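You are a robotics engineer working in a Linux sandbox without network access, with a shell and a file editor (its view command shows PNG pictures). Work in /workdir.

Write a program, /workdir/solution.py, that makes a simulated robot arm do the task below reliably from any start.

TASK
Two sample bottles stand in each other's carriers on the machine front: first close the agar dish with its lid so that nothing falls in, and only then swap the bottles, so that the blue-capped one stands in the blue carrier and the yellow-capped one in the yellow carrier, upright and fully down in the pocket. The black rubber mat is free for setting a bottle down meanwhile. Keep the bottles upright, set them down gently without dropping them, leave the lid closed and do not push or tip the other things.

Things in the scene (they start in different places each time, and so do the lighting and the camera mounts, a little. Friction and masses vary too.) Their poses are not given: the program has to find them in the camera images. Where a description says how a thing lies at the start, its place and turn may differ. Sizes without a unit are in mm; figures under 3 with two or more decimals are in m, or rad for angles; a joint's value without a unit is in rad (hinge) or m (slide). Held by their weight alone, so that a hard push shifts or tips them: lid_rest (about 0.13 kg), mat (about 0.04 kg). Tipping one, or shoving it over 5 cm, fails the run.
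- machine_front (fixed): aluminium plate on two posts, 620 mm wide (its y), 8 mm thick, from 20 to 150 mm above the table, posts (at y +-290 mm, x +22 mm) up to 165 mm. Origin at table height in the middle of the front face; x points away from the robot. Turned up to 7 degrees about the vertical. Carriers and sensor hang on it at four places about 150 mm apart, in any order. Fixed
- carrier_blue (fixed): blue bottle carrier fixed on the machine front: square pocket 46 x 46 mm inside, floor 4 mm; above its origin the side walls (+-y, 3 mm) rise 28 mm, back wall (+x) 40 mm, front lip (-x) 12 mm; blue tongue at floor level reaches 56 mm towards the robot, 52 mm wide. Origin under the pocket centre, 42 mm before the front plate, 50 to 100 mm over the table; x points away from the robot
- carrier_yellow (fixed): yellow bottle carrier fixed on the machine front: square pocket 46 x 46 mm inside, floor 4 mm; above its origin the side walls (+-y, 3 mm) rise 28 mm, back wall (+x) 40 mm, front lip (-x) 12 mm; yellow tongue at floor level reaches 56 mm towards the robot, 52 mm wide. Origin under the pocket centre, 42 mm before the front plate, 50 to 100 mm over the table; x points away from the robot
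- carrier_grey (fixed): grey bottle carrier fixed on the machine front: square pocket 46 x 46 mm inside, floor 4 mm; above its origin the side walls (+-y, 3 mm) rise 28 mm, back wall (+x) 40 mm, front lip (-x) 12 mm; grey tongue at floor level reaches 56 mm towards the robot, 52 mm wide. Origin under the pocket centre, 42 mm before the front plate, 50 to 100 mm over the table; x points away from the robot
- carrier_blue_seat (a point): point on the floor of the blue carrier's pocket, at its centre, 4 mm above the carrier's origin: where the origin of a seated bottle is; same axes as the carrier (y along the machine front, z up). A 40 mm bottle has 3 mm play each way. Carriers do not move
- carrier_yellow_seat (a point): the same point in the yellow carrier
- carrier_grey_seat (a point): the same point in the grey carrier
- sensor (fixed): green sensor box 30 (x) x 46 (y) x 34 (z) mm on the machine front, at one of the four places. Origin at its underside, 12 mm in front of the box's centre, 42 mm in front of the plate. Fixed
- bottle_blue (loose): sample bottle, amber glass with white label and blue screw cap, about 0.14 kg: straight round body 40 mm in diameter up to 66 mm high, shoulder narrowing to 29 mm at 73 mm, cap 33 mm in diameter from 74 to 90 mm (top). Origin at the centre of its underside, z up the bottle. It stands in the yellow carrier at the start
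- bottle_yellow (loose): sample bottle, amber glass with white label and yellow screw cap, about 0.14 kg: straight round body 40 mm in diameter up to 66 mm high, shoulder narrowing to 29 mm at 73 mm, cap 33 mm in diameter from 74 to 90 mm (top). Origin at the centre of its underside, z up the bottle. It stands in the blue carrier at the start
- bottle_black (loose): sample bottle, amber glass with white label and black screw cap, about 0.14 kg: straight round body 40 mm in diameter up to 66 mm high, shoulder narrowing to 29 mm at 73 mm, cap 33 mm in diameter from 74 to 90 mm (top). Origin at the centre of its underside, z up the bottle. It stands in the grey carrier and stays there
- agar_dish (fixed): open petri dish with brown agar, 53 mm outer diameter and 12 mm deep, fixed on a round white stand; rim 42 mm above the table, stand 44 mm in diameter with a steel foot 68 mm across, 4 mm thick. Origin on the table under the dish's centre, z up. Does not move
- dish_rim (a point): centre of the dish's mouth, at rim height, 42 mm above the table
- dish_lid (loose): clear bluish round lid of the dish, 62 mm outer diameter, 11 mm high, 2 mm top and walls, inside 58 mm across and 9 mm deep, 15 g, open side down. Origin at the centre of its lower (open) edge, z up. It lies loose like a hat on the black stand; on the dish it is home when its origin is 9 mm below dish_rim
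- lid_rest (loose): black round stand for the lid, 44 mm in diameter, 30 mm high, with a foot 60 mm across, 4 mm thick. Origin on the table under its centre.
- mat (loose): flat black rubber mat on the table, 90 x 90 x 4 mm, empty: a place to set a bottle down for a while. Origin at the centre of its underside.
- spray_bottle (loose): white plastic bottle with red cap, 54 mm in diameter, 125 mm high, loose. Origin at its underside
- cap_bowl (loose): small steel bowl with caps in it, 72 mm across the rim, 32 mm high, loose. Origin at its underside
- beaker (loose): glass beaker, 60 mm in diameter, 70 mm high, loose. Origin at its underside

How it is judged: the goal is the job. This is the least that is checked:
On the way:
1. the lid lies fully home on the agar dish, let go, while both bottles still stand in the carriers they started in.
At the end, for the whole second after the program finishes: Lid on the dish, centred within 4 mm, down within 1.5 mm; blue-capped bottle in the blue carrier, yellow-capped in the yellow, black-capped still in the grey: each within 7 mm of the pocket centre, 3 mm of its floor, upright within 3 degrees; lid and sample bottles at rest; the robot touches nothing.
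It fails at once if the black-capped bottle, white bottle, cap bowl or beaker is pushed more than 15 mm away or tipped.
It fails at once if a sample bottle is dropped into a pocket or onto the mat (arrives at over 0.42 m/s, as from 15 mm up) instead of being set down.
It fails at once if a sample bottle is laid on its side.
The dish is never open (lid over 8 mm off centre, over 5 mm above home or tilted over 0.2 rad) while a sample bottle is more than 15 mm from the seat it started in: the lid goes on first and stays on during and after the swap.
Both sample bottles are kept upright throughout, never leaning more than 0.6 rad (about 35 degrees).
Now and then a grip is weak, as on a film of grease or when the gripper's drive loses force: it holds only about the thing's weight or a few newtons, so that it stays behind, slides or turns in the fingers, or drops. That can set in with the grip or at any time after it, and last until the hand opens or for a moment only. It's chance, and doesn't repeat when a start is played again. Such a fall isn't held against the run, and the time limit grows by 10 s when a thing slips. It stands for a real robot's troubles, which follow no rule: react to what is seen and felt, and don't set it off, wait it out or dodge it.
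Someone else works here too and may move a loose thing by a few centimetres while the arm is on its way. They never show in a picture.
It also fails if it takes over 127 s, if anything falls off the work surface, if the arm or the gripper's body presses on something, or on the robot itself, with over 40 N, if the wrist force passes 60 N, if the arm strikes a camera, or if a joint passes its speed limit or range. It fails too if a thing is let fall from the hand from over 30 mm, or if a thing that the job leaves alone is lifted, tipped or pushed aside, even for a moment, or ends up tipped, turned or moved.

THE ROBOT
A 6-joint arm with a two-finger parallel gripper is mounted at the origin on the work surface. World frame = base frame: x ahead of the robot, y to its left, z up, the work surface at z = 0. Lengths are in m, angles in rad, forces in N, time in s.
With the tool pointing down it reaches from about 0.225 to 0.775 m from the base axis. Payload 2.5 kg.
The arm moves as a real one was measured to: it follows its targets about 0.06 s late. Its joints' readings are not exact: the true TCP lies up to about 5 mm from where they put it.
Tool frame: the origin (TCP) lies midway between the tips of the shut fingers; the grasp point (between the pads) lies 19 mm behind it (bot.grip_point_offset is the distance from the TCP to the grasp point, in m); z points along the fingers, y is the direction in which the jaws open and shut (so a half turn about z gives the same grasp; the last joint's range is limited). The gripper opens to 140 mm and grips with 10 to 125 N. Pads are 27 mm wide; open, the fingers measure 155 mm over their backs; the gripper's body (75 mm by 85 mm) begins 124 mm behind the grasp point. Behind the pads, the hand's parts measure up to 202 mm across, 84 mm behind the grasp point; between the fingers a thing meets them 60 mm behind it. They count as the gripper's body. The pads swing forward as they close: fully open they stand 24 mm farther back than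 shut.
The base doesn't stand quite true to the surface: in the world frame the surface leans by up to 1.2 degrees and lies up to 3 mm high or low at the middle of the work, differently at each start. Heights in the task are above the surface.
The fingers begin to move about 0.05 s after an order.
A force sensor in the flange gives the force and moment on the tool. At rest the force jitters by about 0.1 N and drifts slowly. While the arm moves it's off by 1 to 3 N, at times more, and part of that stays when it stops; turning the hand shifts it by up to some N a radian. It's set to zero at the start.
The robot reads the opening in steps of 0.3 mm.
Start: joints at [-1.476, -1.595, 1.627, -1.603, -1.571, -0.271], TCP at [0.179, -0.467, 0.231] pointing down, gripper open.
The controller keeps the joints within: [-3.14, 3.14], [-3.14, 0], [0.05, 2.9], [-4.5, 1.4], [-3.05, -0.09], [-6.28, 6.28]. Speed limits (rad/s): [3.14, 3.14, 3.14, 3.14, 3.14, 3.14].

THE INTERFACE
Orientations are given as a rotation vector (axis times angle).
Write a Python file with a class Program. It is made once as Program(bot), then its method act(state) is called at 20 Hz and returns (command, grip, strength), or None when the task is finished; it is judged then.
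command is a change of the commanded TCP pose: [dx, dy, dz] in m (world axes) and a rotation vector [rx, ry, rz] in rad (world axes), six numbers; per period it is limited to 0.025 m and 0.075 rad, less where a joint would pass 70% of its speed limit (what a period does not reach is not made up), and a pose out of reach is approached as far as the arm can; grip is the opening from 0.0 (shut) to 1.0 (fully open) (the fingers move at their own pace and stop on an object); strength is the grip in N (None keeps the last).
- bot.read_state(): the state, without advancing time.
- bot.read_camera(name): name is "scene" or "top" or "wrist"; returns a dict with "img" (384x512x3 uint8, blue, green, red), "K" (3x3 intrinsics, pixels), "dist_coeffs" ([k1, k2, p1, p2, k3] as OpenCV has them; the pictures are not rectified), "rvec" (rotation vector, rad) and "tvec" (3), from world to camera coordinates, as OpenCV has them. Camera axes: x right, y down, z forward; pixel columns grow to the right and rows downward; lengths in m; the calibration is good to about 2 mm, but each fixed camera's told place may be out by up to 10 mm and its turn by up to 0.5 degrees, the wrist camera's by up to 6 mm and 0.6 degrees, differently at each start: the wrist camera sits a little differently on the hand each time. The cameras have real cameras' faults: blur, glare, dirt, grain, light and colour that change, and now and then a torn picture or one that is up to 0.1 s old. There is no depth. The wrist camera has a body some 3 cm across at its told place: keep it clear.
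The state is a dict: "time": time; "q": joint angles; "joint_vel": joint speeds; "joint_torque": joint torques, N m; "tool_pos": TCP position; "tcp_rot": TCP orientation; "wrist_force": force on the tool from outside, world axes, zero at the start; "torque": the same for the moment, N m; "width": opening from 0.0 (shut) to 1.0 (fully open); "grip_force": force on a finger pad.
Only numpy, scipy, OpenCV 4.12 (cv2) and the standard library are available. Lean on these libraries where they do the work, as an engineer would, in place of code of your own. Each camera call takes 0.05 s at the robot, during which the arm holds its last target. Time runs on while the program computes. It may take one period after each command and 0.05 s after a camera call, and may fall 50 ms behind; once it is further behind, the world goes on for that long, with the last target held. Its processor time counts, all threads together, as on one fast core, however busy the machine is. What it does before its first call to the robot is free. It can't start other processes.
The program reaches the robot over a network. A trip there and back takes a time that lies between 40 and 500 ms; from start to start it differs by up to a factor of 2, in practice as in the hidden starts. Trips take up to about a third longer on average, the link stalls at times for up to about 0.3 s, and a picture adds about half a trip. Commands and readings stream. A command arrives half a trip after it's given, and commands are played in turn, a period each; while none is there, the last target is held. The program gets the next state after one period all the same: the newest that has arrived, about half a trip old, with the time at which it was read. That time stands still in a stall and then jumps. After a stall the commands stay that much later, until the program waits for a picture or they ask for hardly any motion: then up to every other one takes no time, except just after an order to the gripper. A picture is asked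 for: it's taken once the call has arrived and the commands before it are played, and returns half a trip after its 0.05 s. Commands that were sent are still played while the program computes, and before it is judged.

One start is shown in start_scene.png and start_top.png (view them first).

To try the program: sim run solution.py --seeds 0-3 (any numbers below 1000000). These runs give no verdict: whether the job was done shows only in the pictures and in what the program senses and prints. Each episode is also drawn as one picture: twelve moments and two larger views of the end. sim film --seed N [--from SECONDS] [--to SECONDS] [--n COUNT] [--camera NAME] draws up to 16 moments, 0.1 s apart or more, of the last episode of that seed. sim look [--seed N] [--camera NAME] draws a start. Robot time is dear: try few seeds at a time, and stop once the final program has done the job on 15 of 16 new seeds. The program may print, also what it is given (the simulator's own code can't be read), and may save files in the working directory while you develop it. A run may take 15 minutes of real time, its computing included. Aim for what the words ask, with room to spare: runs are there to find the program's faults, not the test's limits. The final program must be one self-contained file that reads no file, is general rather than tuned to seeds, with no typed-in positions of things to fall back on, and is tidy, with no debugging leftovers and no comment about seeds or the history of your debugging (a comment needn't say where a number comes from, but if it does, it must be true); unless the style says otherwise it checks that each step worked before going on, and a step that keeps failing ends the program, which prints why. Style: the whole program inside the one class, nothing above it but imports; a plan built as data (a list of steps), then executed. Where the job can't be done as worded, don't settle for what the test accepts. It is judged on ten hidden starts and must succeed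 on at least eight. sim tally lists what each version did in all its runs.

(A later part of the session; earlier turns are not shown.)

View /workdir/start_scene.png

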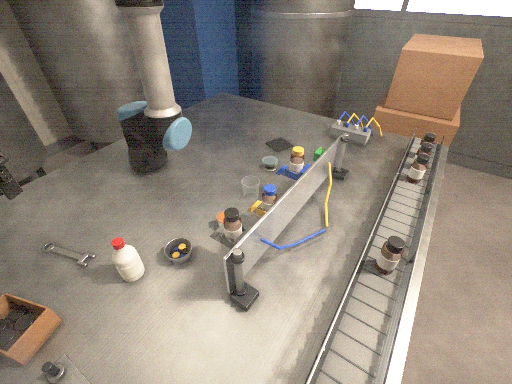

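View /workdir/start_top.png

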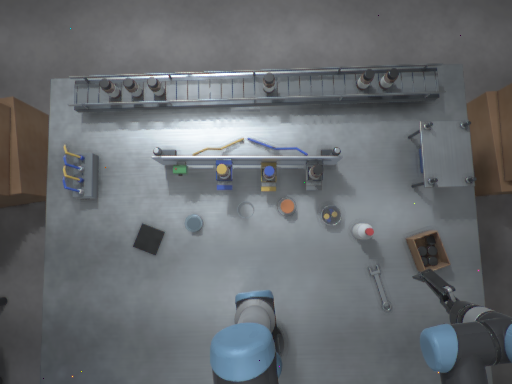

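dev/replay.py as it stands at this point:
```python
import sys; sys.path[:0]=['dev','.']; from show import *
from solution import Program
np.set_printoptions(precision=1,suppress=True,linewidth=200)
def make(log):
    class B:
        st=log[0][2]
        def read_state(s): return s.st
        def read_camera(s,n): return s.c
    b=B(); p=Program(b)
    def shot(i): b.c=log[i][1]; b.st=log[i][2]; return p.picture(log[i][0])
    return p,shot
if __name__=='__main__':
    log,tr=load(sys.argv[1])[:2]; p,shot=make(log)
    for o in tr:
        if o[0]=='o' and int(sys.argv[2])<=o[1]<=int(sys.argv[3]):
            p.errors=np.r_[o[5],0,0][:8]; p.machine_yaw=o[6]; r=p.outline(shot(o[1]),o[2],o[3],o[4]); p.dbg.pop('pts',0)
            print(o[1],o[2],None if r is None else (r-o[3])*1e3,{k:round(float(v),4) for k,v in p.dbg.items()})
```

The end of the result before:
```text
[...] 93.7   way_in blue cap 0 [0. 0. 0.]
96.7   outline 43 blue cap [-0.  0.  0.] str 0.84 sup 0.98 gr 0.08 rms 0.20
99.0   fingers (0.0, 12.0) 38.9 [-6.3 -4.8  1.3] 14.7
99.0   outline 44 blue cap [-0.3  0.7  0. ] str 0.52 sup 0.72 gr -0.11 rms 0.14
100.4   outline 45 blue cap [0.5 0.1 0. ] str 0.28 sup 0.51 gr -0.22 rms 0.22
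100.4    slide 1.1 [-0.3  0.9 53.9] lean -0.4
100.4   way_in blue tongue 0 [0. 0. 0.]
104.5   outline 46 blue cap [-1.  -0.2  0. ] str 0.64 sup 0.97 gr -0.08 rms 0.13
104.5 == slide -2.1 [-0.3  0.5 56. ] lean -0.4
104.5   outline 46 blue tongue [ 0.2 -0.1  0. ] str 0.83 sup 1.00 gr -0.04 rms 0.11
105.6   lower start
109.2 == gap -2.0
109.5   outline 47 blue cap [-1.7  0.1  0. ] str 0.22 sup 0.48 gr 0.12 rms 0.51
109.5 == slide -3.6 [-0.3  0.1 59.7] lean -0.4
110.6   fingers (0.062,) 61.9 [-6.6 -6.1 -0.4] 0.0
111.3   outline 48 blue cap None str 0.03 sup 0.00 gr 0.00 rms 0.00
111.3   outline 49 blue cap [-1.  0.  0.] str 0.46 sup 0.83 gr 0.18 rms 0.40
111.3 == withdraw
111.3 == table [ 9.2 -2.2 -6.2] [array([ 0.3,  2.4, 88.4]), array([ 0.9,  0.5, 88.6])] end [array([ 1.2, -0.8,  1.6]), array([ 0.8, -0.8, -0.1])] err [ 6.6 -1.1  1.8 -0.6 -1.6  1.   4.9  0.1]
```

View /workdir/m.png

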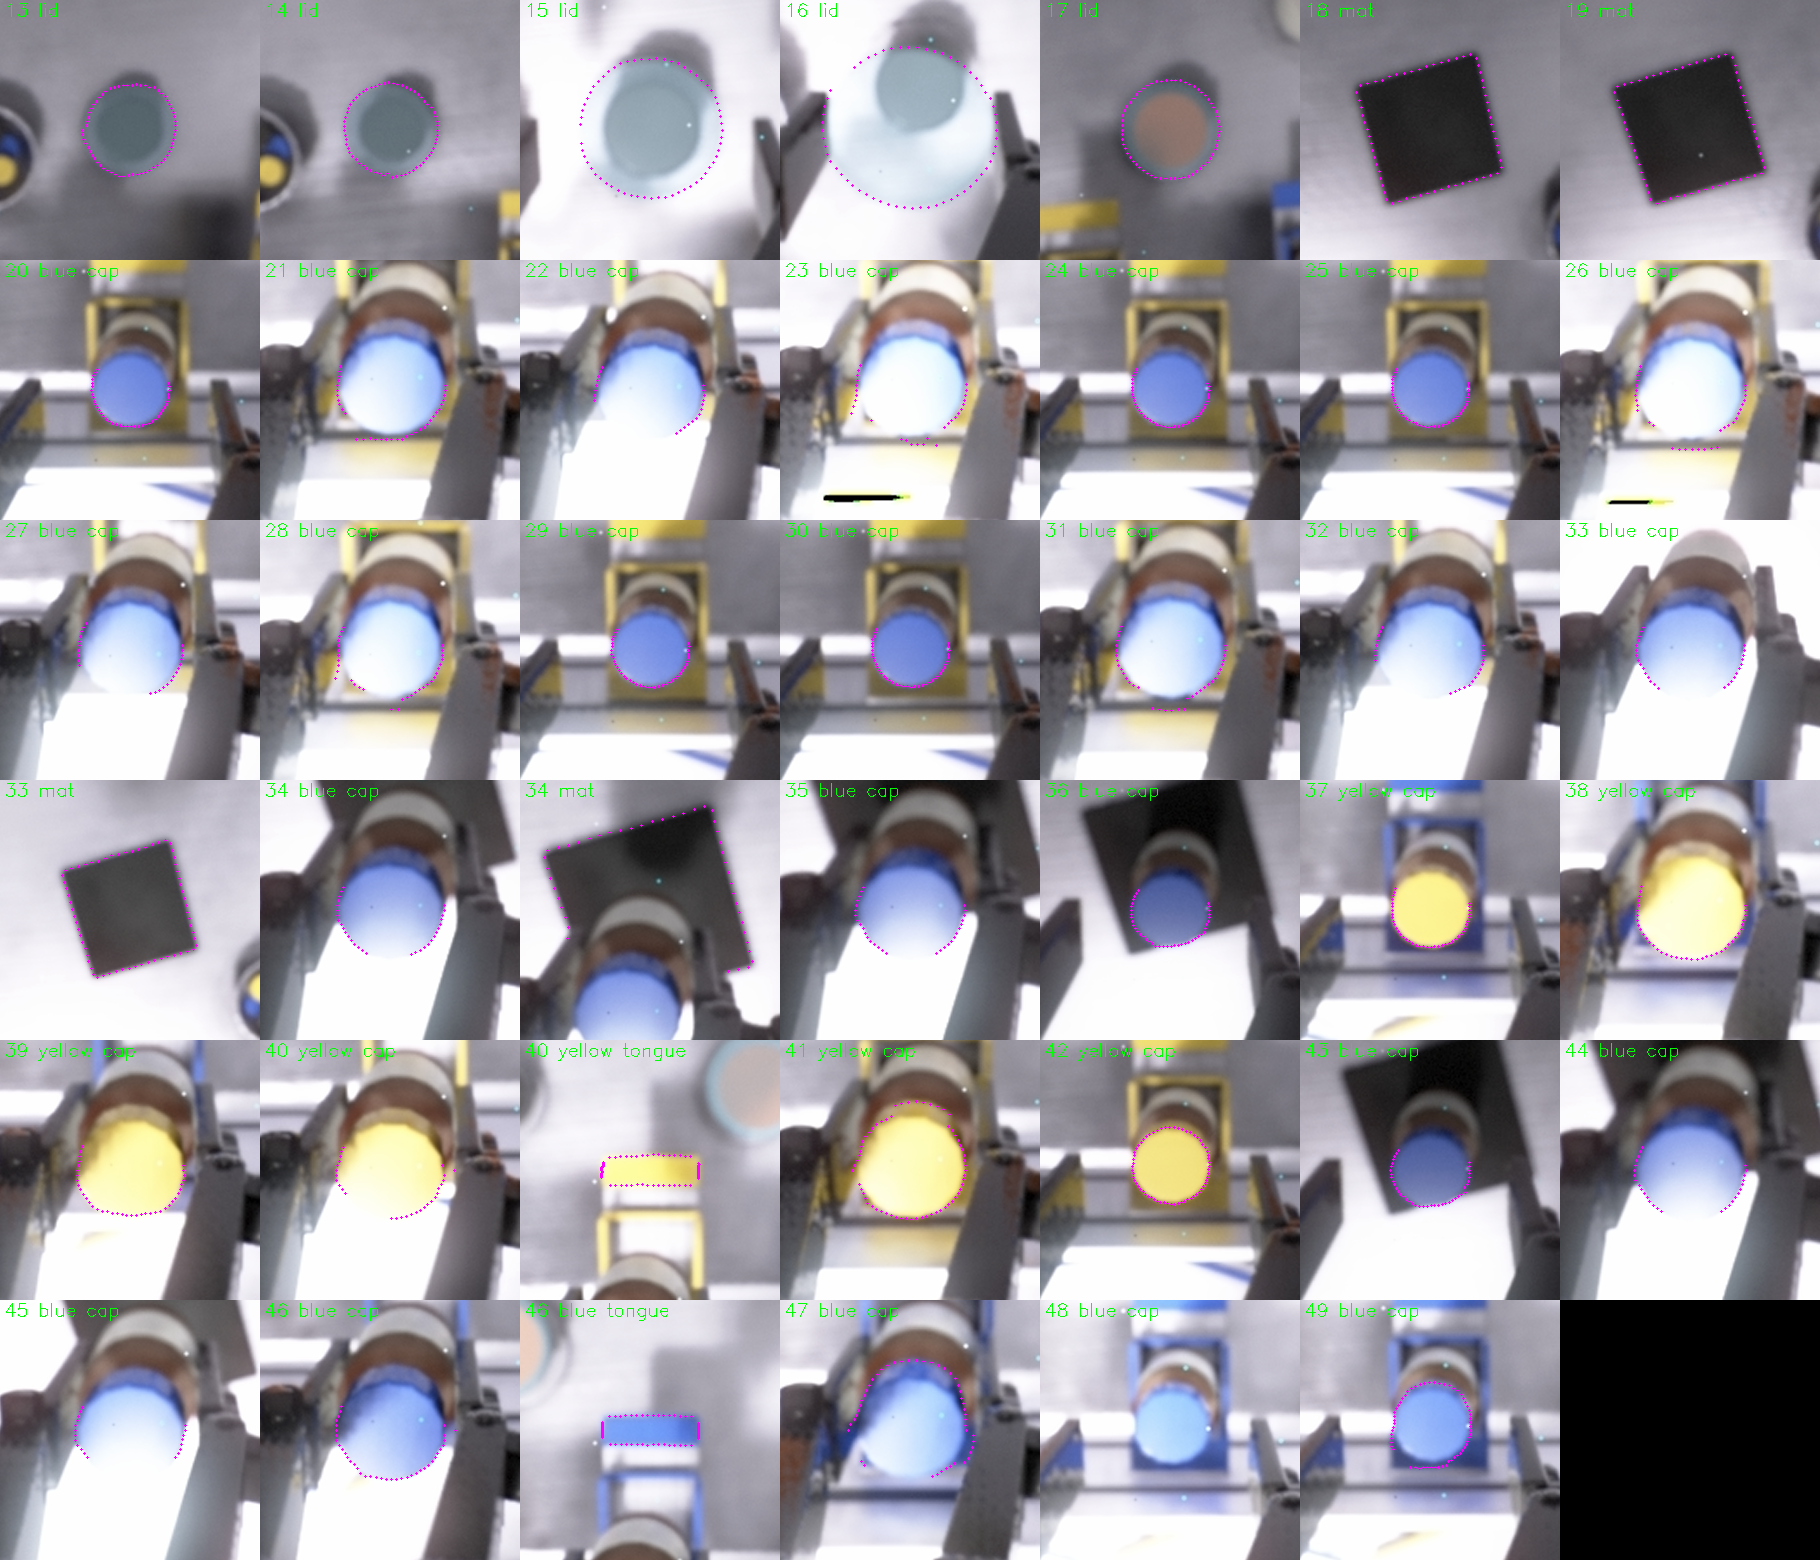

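```bash
cd /workdir; cat > dev/lab.py <<'E'
import sys; sys.path[:0]=['dev','.']; from replay import *
ims=[]
for a in ['14348','17404','17403','26394','26400','26401','26399']:
    log,tr=load(a)[:2]; p,shot=make(log); row=[]
    for o in tr:
        if o[0]=='o' and 'cap' in o[2] and log[o[1]][2]['width']<.3 and log[o[1]][2]['width']>.26 and o[7] is not None:
            row.append(cv2.resize(log[o[1]][1]['img'][160:260,165:285],None,fx=2.2,fy=2.2,interpolation=cv2.INTER_CUBIC))
    ims+=row[-7:]
mont(ims,7)
E
python3 dev/lab.py
```

View /workdir/m.png

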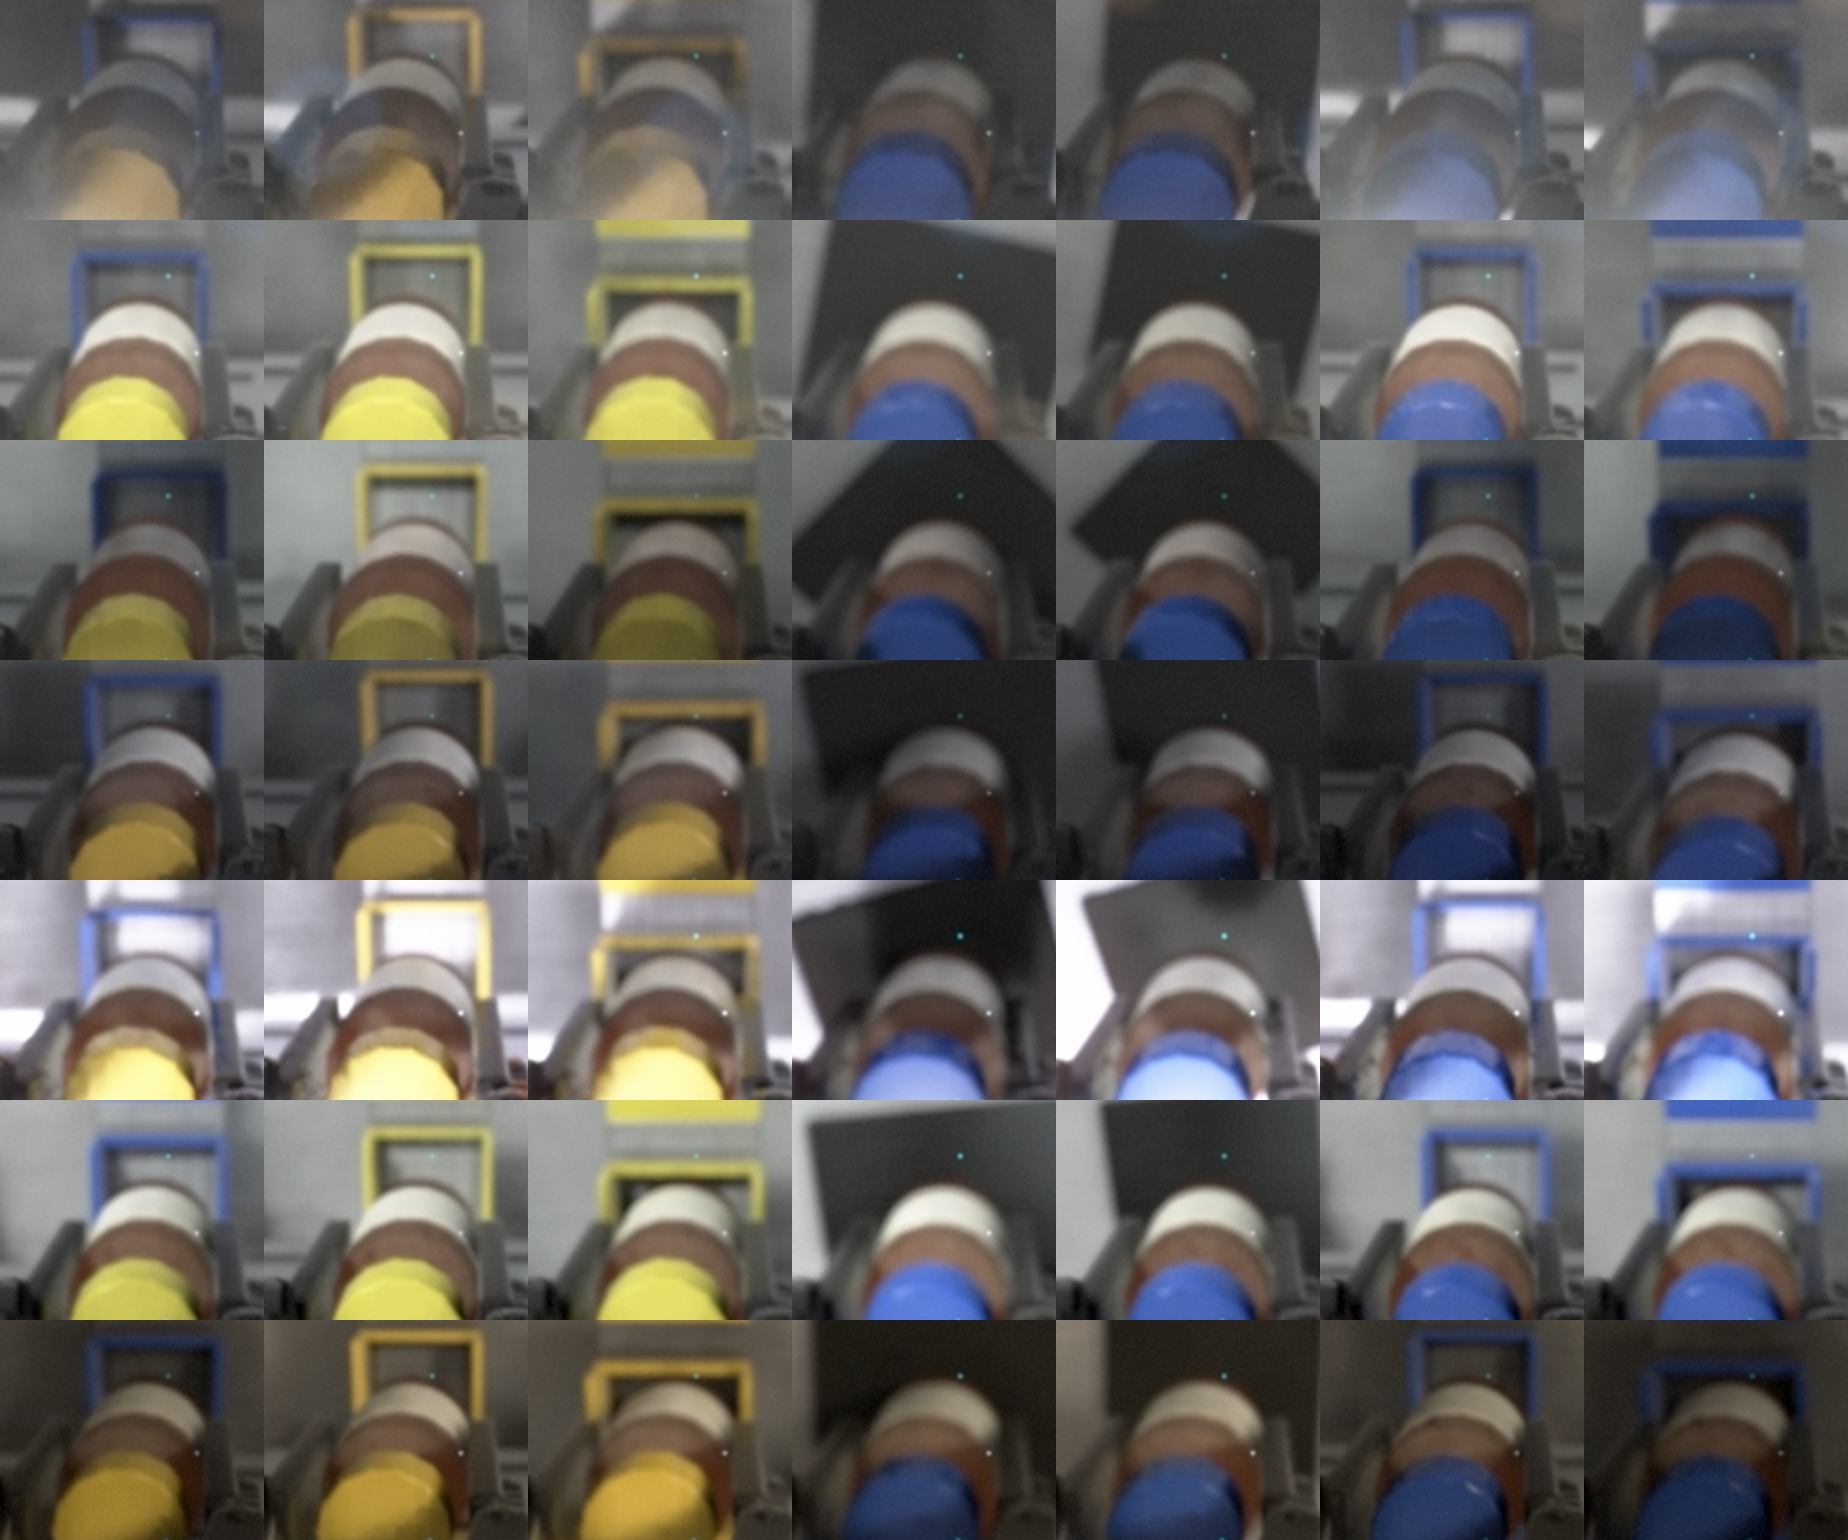

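```bash
cd /workdir; cat > dev/lab2.py <<'E'
import sys; sys.path[:0]=['dev','.']; from replay import *
from scipy.spatial.transform import Rotation as R
import re
def arc(p,sh,c,axes,sign,rng=0.004):
    st=0.00025; n=int(0.03/st)
    g=p.grid(np.zeros(3),.03,.03,st)@axes.T+c
    v=p.sample(sh,g)@np.array([.7,.3,0]); v=cv2.GaussianBlur(v,(0,0),1.5)
    x,y=np.mgrid[-n:n+1,-n:n+1]*st; r=np.hypot(x,y); a=np.arctan2(y,x)-0.2
    k=(r-.0203)*np.exp(-((r-.0203)/.0006)**2)*(abs(a)<0.95)*sign; k/=abs(k).sum()
    k-=k.sum()*abs(k)
    s=cv2.filter2D(v,-1,k); m=(abs(x)<rng)&(abs(y)<rng); i=np.argmax(np.where(m,s,-1e9))
    return x.flat[i]*1e3,y.flat[i]*1e3,s.flat[i]
for a in ['14348','17404','17403','17406','26394','26400','26401','26399']:
    log,tr=load(a)[:2]; p,shot=make(log)
    print(a,[l[:60] for l in open(glob.glob(f'data/r_*{a}.txt')[0]) if 'table' in l]); E=[o for o in tr if o[0]=='o'][-1][5]
    last={o[1]:o for o in tr if o[0]=='o' and 'cap' in o[2] and o[7] is not None}
    for i,o in last.items():
        st=log[i][2]
        if .26<st['width']<.3:
            p.errors=E; sh=shot(i); m=R.from_rotvec(st['tcp_rot']).as_matrix(); p.pos=sh['tcp']; p.yaw=np.arctan2(m[1,0],m[0,0]); ax=p.hand()
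            cam=p.pose_of(sh)[1]; r0,c0=o[9]; d=p.pose_of(sh)[0]@(r0.T@(o[7][0]-c0)); d=d@ax; org=(cam-p.pos)@ax; cap=org+d*(0.055-org[2])/d[2]
            t=arc(p,sh,p.pos+ax@[0,0,-.035+.050],ax,1); b=arc(p,sh,p.pos+ax@[0,0,-.035+.014],ax,-1)
            print('  ',i,o[2][0],'z%3d'%(p.pos[2]*1e3),'cap',cap[:2]*1e3,'top',np.array(t),'bot',np.array(b))
E
python3 dev/lab2.py
```

```text
14348 ['104.7 == table [-7.1 11.3 -8.4] [array([-2.1, -0.1, 92.9]), ']
   21 b z104 cap [-0.7  0.5] top [-1.   0.2  5.2] bot [-1.2  0.8  5.7]
   22 b z154 cap [-0.6  0.4] top [-1.   0.2  8.7] bot [-1.5  1.   6.9]
   24 b z 70 cap [-0.7  0.4] top [-1.2  0.2  4.7] bot [-1.2  0.8  6.8]
   25 b z 36 cap [-0.4  0.2] top [-1.5 -0.2  3.6] bot [-1.2  0.5  5.2]
   28 y z131 cap [-1.2  0.2] top [-1.2  0.   5.7] bot [-1.5  0.8  7.5]
   29 y z181 cap [ 3.7 -1.5] top [ 1.5 -1.2  8.3] bot [0.2 0.  4.4]
   30 y z142 cap [ 3.5 -1.2] top [ 1.5 -1.2  6.4] bot [ 0.8 -0.2  6.9]
   33 y z131 cap [-0.3  0.3] top [-0.5  0.   7.2] bot [-0.8  0.8  8.9]
   34 y z180 cap [ 2.  -0.6] top [ 0.8 -0.5  7.3] bot [-0.2  0.5  4.3]
   35 y z136 cap [ 1.9 -0.3] top [ 0.8 -0.5  6.4] bot [0.  0.2 6.7]
   38 y z131 cap [-0.5  0.2] top [-0.5  0.   6.4] bot [-0.8  0.5  7.3]
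   39 y z181 cap [-0.5 -0.1] top [-0.5  0.2  6.1] bot [-1.2  1.2  4.4]
   40 y z172 cap [0.2 0.2] top [-0.5  0.  10.7] bot [-0.8  0.8  8.5]
   41 y z105 cap [-0.3  0.3] top [-0.8  0.   6.3] bot [-0.8  0.8  7.8]
   44 b z 36 cap [-1.   0.7] top [-1.8 -0.5  3.5] bot [-0.8  0.2  5.7]
   45 b z 85 cap [-1.   0.8] top [-1.5  0.   4. ] bot [-1.2  0.5  6.7]
   46 b z199 cap [-0.7  0.6] top [-1.   0.5  6.7] bot [-1.8  0.5  3.2]
   47 b z130 cap [-0.9  0.4] top [-1.2  0.2  5.4] bot [-1.5  1.   6.9]
17404 ['103.8 == table [  1.9  -3.2 -15.8] [array([ 0.7,  2. , 88.5]']
   21 b z110 cap [ 0.8 -0.8] top [ 0.2 -1.  14.6] bot [ 1.5  0.  16.4]
   26 b z111 cap [ 0.  -1.2] top [-0.8 -1.  15.2] bot [ 0.2  0.5 15.6]
   27 b z160 cap [ 0.1 -1.2] top [-0.8 -1.  19.7] bot [ 0.   0.  20.4]
   29 b z 70 cap [ 0.1 -1.1] top [-1.  -1.  14.3] bot [ 0.2  0.5 17.6]
   30 b z 33 cap [ 0.1 -1.1] top [-1.2 -1.  12. ] bot [ 1.   0.2 14.5]
   33 y z117 cap [ 0.1 -1.3] top [-1.2 -1.2 14.8] bot [-0.2  0.  15.2]
   34 y z167 cap [-0.  -1.2] top [-1.2 -1.  20.7] bot [-0.5  0.  21.6]
   35 y z179 cap [-0.  -1.2] top [-1.  -1.  20.6] bot [-0.2 -0.2 21.3]
   36 y z112 cap [ 0.1 -1.4] top [-1.2 -1.  14.2] bot [ 0.   0.  15.4]
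   39 b z 33 cap [-0.7 -0.9] top [-2.3 -1.  12.4] bot [-0.2  0.2 15.1]
   40 b z 82 cap [-0.8 -0.9] top [-2.  -1.  13.2] bot [-0.8  0.2 16.5]
   41 b z185 cap [-0.8 -1. ] top [-1.8 -0.8 22.3] bot [-1.   0.  23.3]
   42 b z116 cap [-0.7 -1. ] top [-1.8 -1.  15.7] bot [-0.8  0.  16.5]
17403 ['90.4 == table [-0.7  9.6 -1.5] [array([-0.5, -2.8, 92.9]), a']
   21 b z109 cap [-0.7  0.3] top [-2.   0.   9.7] bot [-1.5  0.5  9.5]
   22 b z159 cap [-1.   0.3] top [-1.8  0.2 13. ] bot [-2.5  0.2  7.9]
   24 b z 74 cap [-0.8  0.3] top [-2.3  0.2  7.9] bot [-1.8  1.2 10.7]
   25 b z 41 cap [-1.1  0.4] top [-2.8  0.2  7.1] bot [-1.5  1.8  9.5]
   28 y z126 cap [-1.1  0.4] top [-1.8  0.2  6.7] bot [-2.   0.8  5.9]
   29 y z175 cap [-1.2  0.5] top [-1.8  0.5  9. ] bot [-2.3  0.5  7.5]
   30 y z177 cap [-0.8  0.4] top [-1.8  0.2 15.9] bot [-2.5  0.2  9.6]
   31 y z108 cap [-1.   0.2] top [-2.3  0.2  9.5] bot [-1.5  0.5  9.9]
   34 b z 41 cap [-0.6  0.7] top [-2.5  0.   7.3] bot [-1.8  1.  10.1]
   35 b z 91 cap [-0.8  0.7] top [-2.3  0.   8.7] bot [-2.   0.8 12.1]
   36 b z193 cap [-0.7  0.7] top [-1.8  0.2 10.3] bot [-2.5  0.   7.5]
   37 b z127 cap [-0.9  0.6] top [-1.8  0.   7.2] bot [-2.3  0.5  6.9]
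17406 []
   21 b z110 cap [ 1.  -0.6] top [-0.2 -0.5 10.6] bot [ 1.  0. 11.]
   22 b z160 cap [ 1.2 -0.6] top [ 0.  -0.5 12.6] bot [ 0.8 -0.2 11.6]
   24 b z 72 cap [ 1.3 -0.6] top [-0.5 -0.5  7.3] bot [1.2 0.2 8.9]
   25 b z 37 cap [ 1.2 -0.5] top [-0.5 -0.5  6.5] bot [1.5 0.  7.4]
   28 y z125 cap [ 0.3 -0.3] top [-1.  -0.5 10.4] bot [ 0.  -0.2 10.6]
   29 y z175 cap [ 0.2 -0.2] top [-1.  -0.2 12.7] bot [ 0.  -0.2 12.2]
   30 y z179 cap [ 0.4 -0.4] top [-0.8 -0.2 13.2] bot [ 0.  -0.2 12.3]
   31 y z108 cap [ 0.7 -2.3] top [-1.  -0.2 11. ] bot [ 0.2  0.2 11.5]
   34 b z 33 cap [-1.  -0.2] top [-2.3 -0.2  5. ] bot [0.  0.2 6. ]
   35 b z 83 cap [-1.  -0.1] top [-2.   0.   7.9] bot [-0.2  0.8  9.5]
   36 b z194 cap [-1.1 -0.2] top [-1.8  0.  13.2] bot [-0.5  0.2 12.4]
   37 b z123 cap [-0.6 -2.1] top [-1.8 -0.2 11.8] bot [-0.5  0.  11.6]
26394 ['91.2 == table [  9.9 -16.5 -16.4] [array([ 3.4,  2.6, 88.1])']
   21 b z110 cap [-0.1 -0.1] top [-1.  -0.2 10.7] bot [ 0.2 -0.2 11.2]
   24 b z110 cap [-0.7 -0.3] top [-1.5 -0.2 10.9] bot [-0.2  0.  11.3]
   25 b z160 cap [-0.6 -0.3] top [-1.5 -0.2 12.6] bot [-0.5 -0.2 11.9]
   26 b z279 cap [-0.5 -0.4] top [-1.5 -0.2 11.2] bot [-0.8  0.   8.3]
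   27 b z 73 cap [-0.3 -0.2] top [-1.8 -0.2  7.7] bot [0.  0.5 8.9]
   28 b z 37 cap [-0.8 -0. ] top [-2.  -0.2  8. ] bot [0.5 0.2 9.2]
   31 y z126 cap [-0.3 -0.1] top [-1.5 -0.2 10.5] bot [-0.2  0.  10.7]
   32 y z176 cap [-0.3 -0. ] top [-1.2 -0.2 12.7] bot [-0.2  0.  12.1]
   33 y z179 cap [-0.3 -0.1] top [-1.2  0.  12.4] bot [-0.5  0.  11.4]
   34 y z109 cap [-0.8 -0.1] top [-1.5  0.  10.8] bot [ 0.   0.2 11.5]
   37 b z 36 cap [-0.8 -0.1] top [-2.5  0.   6.4] bot [-0.2  1.2  7.3]
   38 b z 86 cap [-1.1  0.1] top [-2.5 -0.2  7.9] bot [-1.   0.5  9.9]
   39 b z194 cap [-1.3  0.1] top [-2.   0.  10.3] bot [-1.   0.   9.8]
   40 b z119 cap [-5.1  0.9] top [-3.8  0.5 10.3] bot [-2.5  0.8 10.6]
26400 ['111.3 == table [ 9.2 -2.2 -6.2] [array([ 0.3,  2.4, 88.4]), ']
   21 b z115 cap [-1.8  0.3] top [-1.2  0.2 18.4] bot [-1.   1.  14.3]
   22 b z165 cap [ 1.1 -0.2] top [-1.   0.  25.4] bot [-2.   1.   4.9]
   23 b z115 cap [-1.6  0.3] top [-1.5  0.5 22.5] bot [-0.8  1.  18.6]
   26 b z114 cap [-0.4  0.5] top [-0.8  0.2 21.8] bot [ 0.2  0.8 20.2]
   27 b z164 cap [ 3.6 -0.3] top [ 1.5 -0.8 22.3] bot [0.2 0.5 4.2]
   28 b z122 cap [ 3.2 -0.3] top [ 1.2 -0.5 21.4] bot [ 1.5  0.  18.6]
   31 b z114 cap [-1.   0.2] top [-1.2  0.2 18.3] bot [-1.   1.  15.5]
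   32 b z164 cap [ 0.3 -0.1] top [-1.   0.2 20.1] bot [-2.   1.5  4.2]
   33 b z279 cap [0.9 0.3] top [-1.   0.5 21.2] bot [ 3.8  0.2 -0.1]
   34 b z 88 cap [0.8 0.2] top [-1.2  0.  11.7] bot [-1.   1.2 12. ]
   35 b z 45 cap [0.8 0.3] top [-1.8  0.   9.5] bot [ 0.2  0.8 11.5]
   38 y z102 cap [-0.9  0.1] top [-1.2  0.  18.2] bot [-1.   0.8 13.4]
   39 y z151 cap [0. 0.] top [-1.   0.2 18.9] bot [-1.5  1.   9.5]
   40 y z185 cap [ 1. -0.] top [-1.   0.2 24.9] bot [-1.8  0.8  5.2]
   41 y z114 cap [-1.3  0.2] top [-1.2  0.2 15.5] bot [-1.   1.  12.7]
   44 b z 42 cap [-0.3  0.6] top [-2.   0.   9.8] bot [ 0.   1.2 11.5]
   45 b z 91 cap [0.  0.8] top [-1.8  0.2 16.1] bot [-1.2  1.5 16. ]
   46 b z171 cap [-1.   0.5] top [-1.5  0.8 22.2] bot [-1.5  1.2 10.5]
   47 b z 99 cap [-2.5  0.7] top [-2.   0.5 18.6] bot [-1.2  1.5 14.9]
26401 ['84.4 == table [ -5.1   1.1 -11.5] [array([ 0.4,  0.5, 84.9])']
   21 b z101 cap [ 0.7 -0.3] top [-1.2 -0.2 17.6] bot [-0.2  1.2 21.2]
   22 b z151 cap [ 0.7 -0.2] top [-1.  -0.2 21. ] bot [-1.   0.8 20. ]
   23 b z279 cap [ 0.7 -0.3] top [-1.  -0.2 24.4] bot [-1.2  0.8 23.9]
   24 b z 66 cap [ 0.9 -0.2] top [-1.2 -0.5 17.9] bot [ 0.   1.2 21.7]
   25 b z 31 cap [ 0.6 -0.2] top [-1.5 -0.5 15. ] bot [ 0.8  1.  18.1]
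   28 y z 85 cap [ 0.4 -0.3] top [-1.5 -0.2 17.3] bot [-0.8  1.5 19.3]
   29 y z134 cap [ 0.3 -0.1] top [-1.2 -0.2 20.1] bot [-1.2  1.2 19. ]
   30 y z170 cap [ 0.2 -0. ] top [-1.2 -0.2 22.2] bot [-1.2  0.8 19.5]
   31 y z100 cap [-0.3 -0. ] top [-1.5 -0.2 17.8] bot [-0.5  1.2 22.2]
   34 b z 30 cap [-0.7 -0.3] top [-2.8 -0.2 17.3] bot [-0.8  1.5 22.1]
   35 b z 80 cap [-0.7 -0.3] top [-2.5 -0.2 17.7] bot [-1.5  1.  22.4]
   36 b z153 cap [-0.9 -0.2] top [-2.3 -0.2 19.3] bot [-2.   0.8 17.3]
   37 b z 85 cap [-1.1 -0.1] top [-2.5  0.  16.4] bot [-1.5  1.5 19.2]
26399 ['88.5 == table [ 3.9  3.  17.8] [array([-0.2, -1.6, 88.8]), a']
   21 b z102 cap [-0.4  0.2] top [-1.8 -0.2  8.3] bot [-1.  -0.5 12.5]
   22 b z152 cap [-0.1  0.1] top [-1.8 -0.2 11. ] bot [-1.5 -1.2 13. ]
   23 b z279 cap [-0.1  0.4] top [-1.5  0.  11.2] bot [-1.8 -1.   9.2]
   24 b z 74 cap [-0.   0.2] top [-2.  -0.5  6.5] bot [-0.8 -0.2 10.7]
   25 b z 35 cap [0.2 0. ] top [-2.3 -0.8  5.3] bot [-0.2 -0.2  9.4]
   28 y z116 cap [-0.5  0.3] top [-2.  -0.2  7.7] bot [-1.2 -0.5 10.5]
   29 y z165 cap [-0.1  0.2] top [-2.  -0.5  8.9] bot [-1.5 -0.8 10.1]
   30 y z171 cap [0.  0.1] top [-1.8 -0.2 11.5] bot [-1.8 -1.2 12. ]
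   31 y z102 cap [-0.6  0.4] top [-2.  -0.2  9.4] bot [-1.2 -0.5 13.4]
   34 b z 33 cap [-1.2  0.4] top [-2.8 -0.5  6. ] bot [-0.8 -0.2 10.5]
   35 b z 83 cap [-1.3  0.5] top [-2.5 -0.2  8. ] bot [-1.2  0.  13.5]
   36 b z184 cap [-1.7  0.6] top [-2.3 -0.2  9.1] bot [-1.8 -1.  11. ]
   37 b z114 cap [-1.8  0.6] top [-2.5 -0.2  5.9] bot [-1.5 -0.5  8.2]
```

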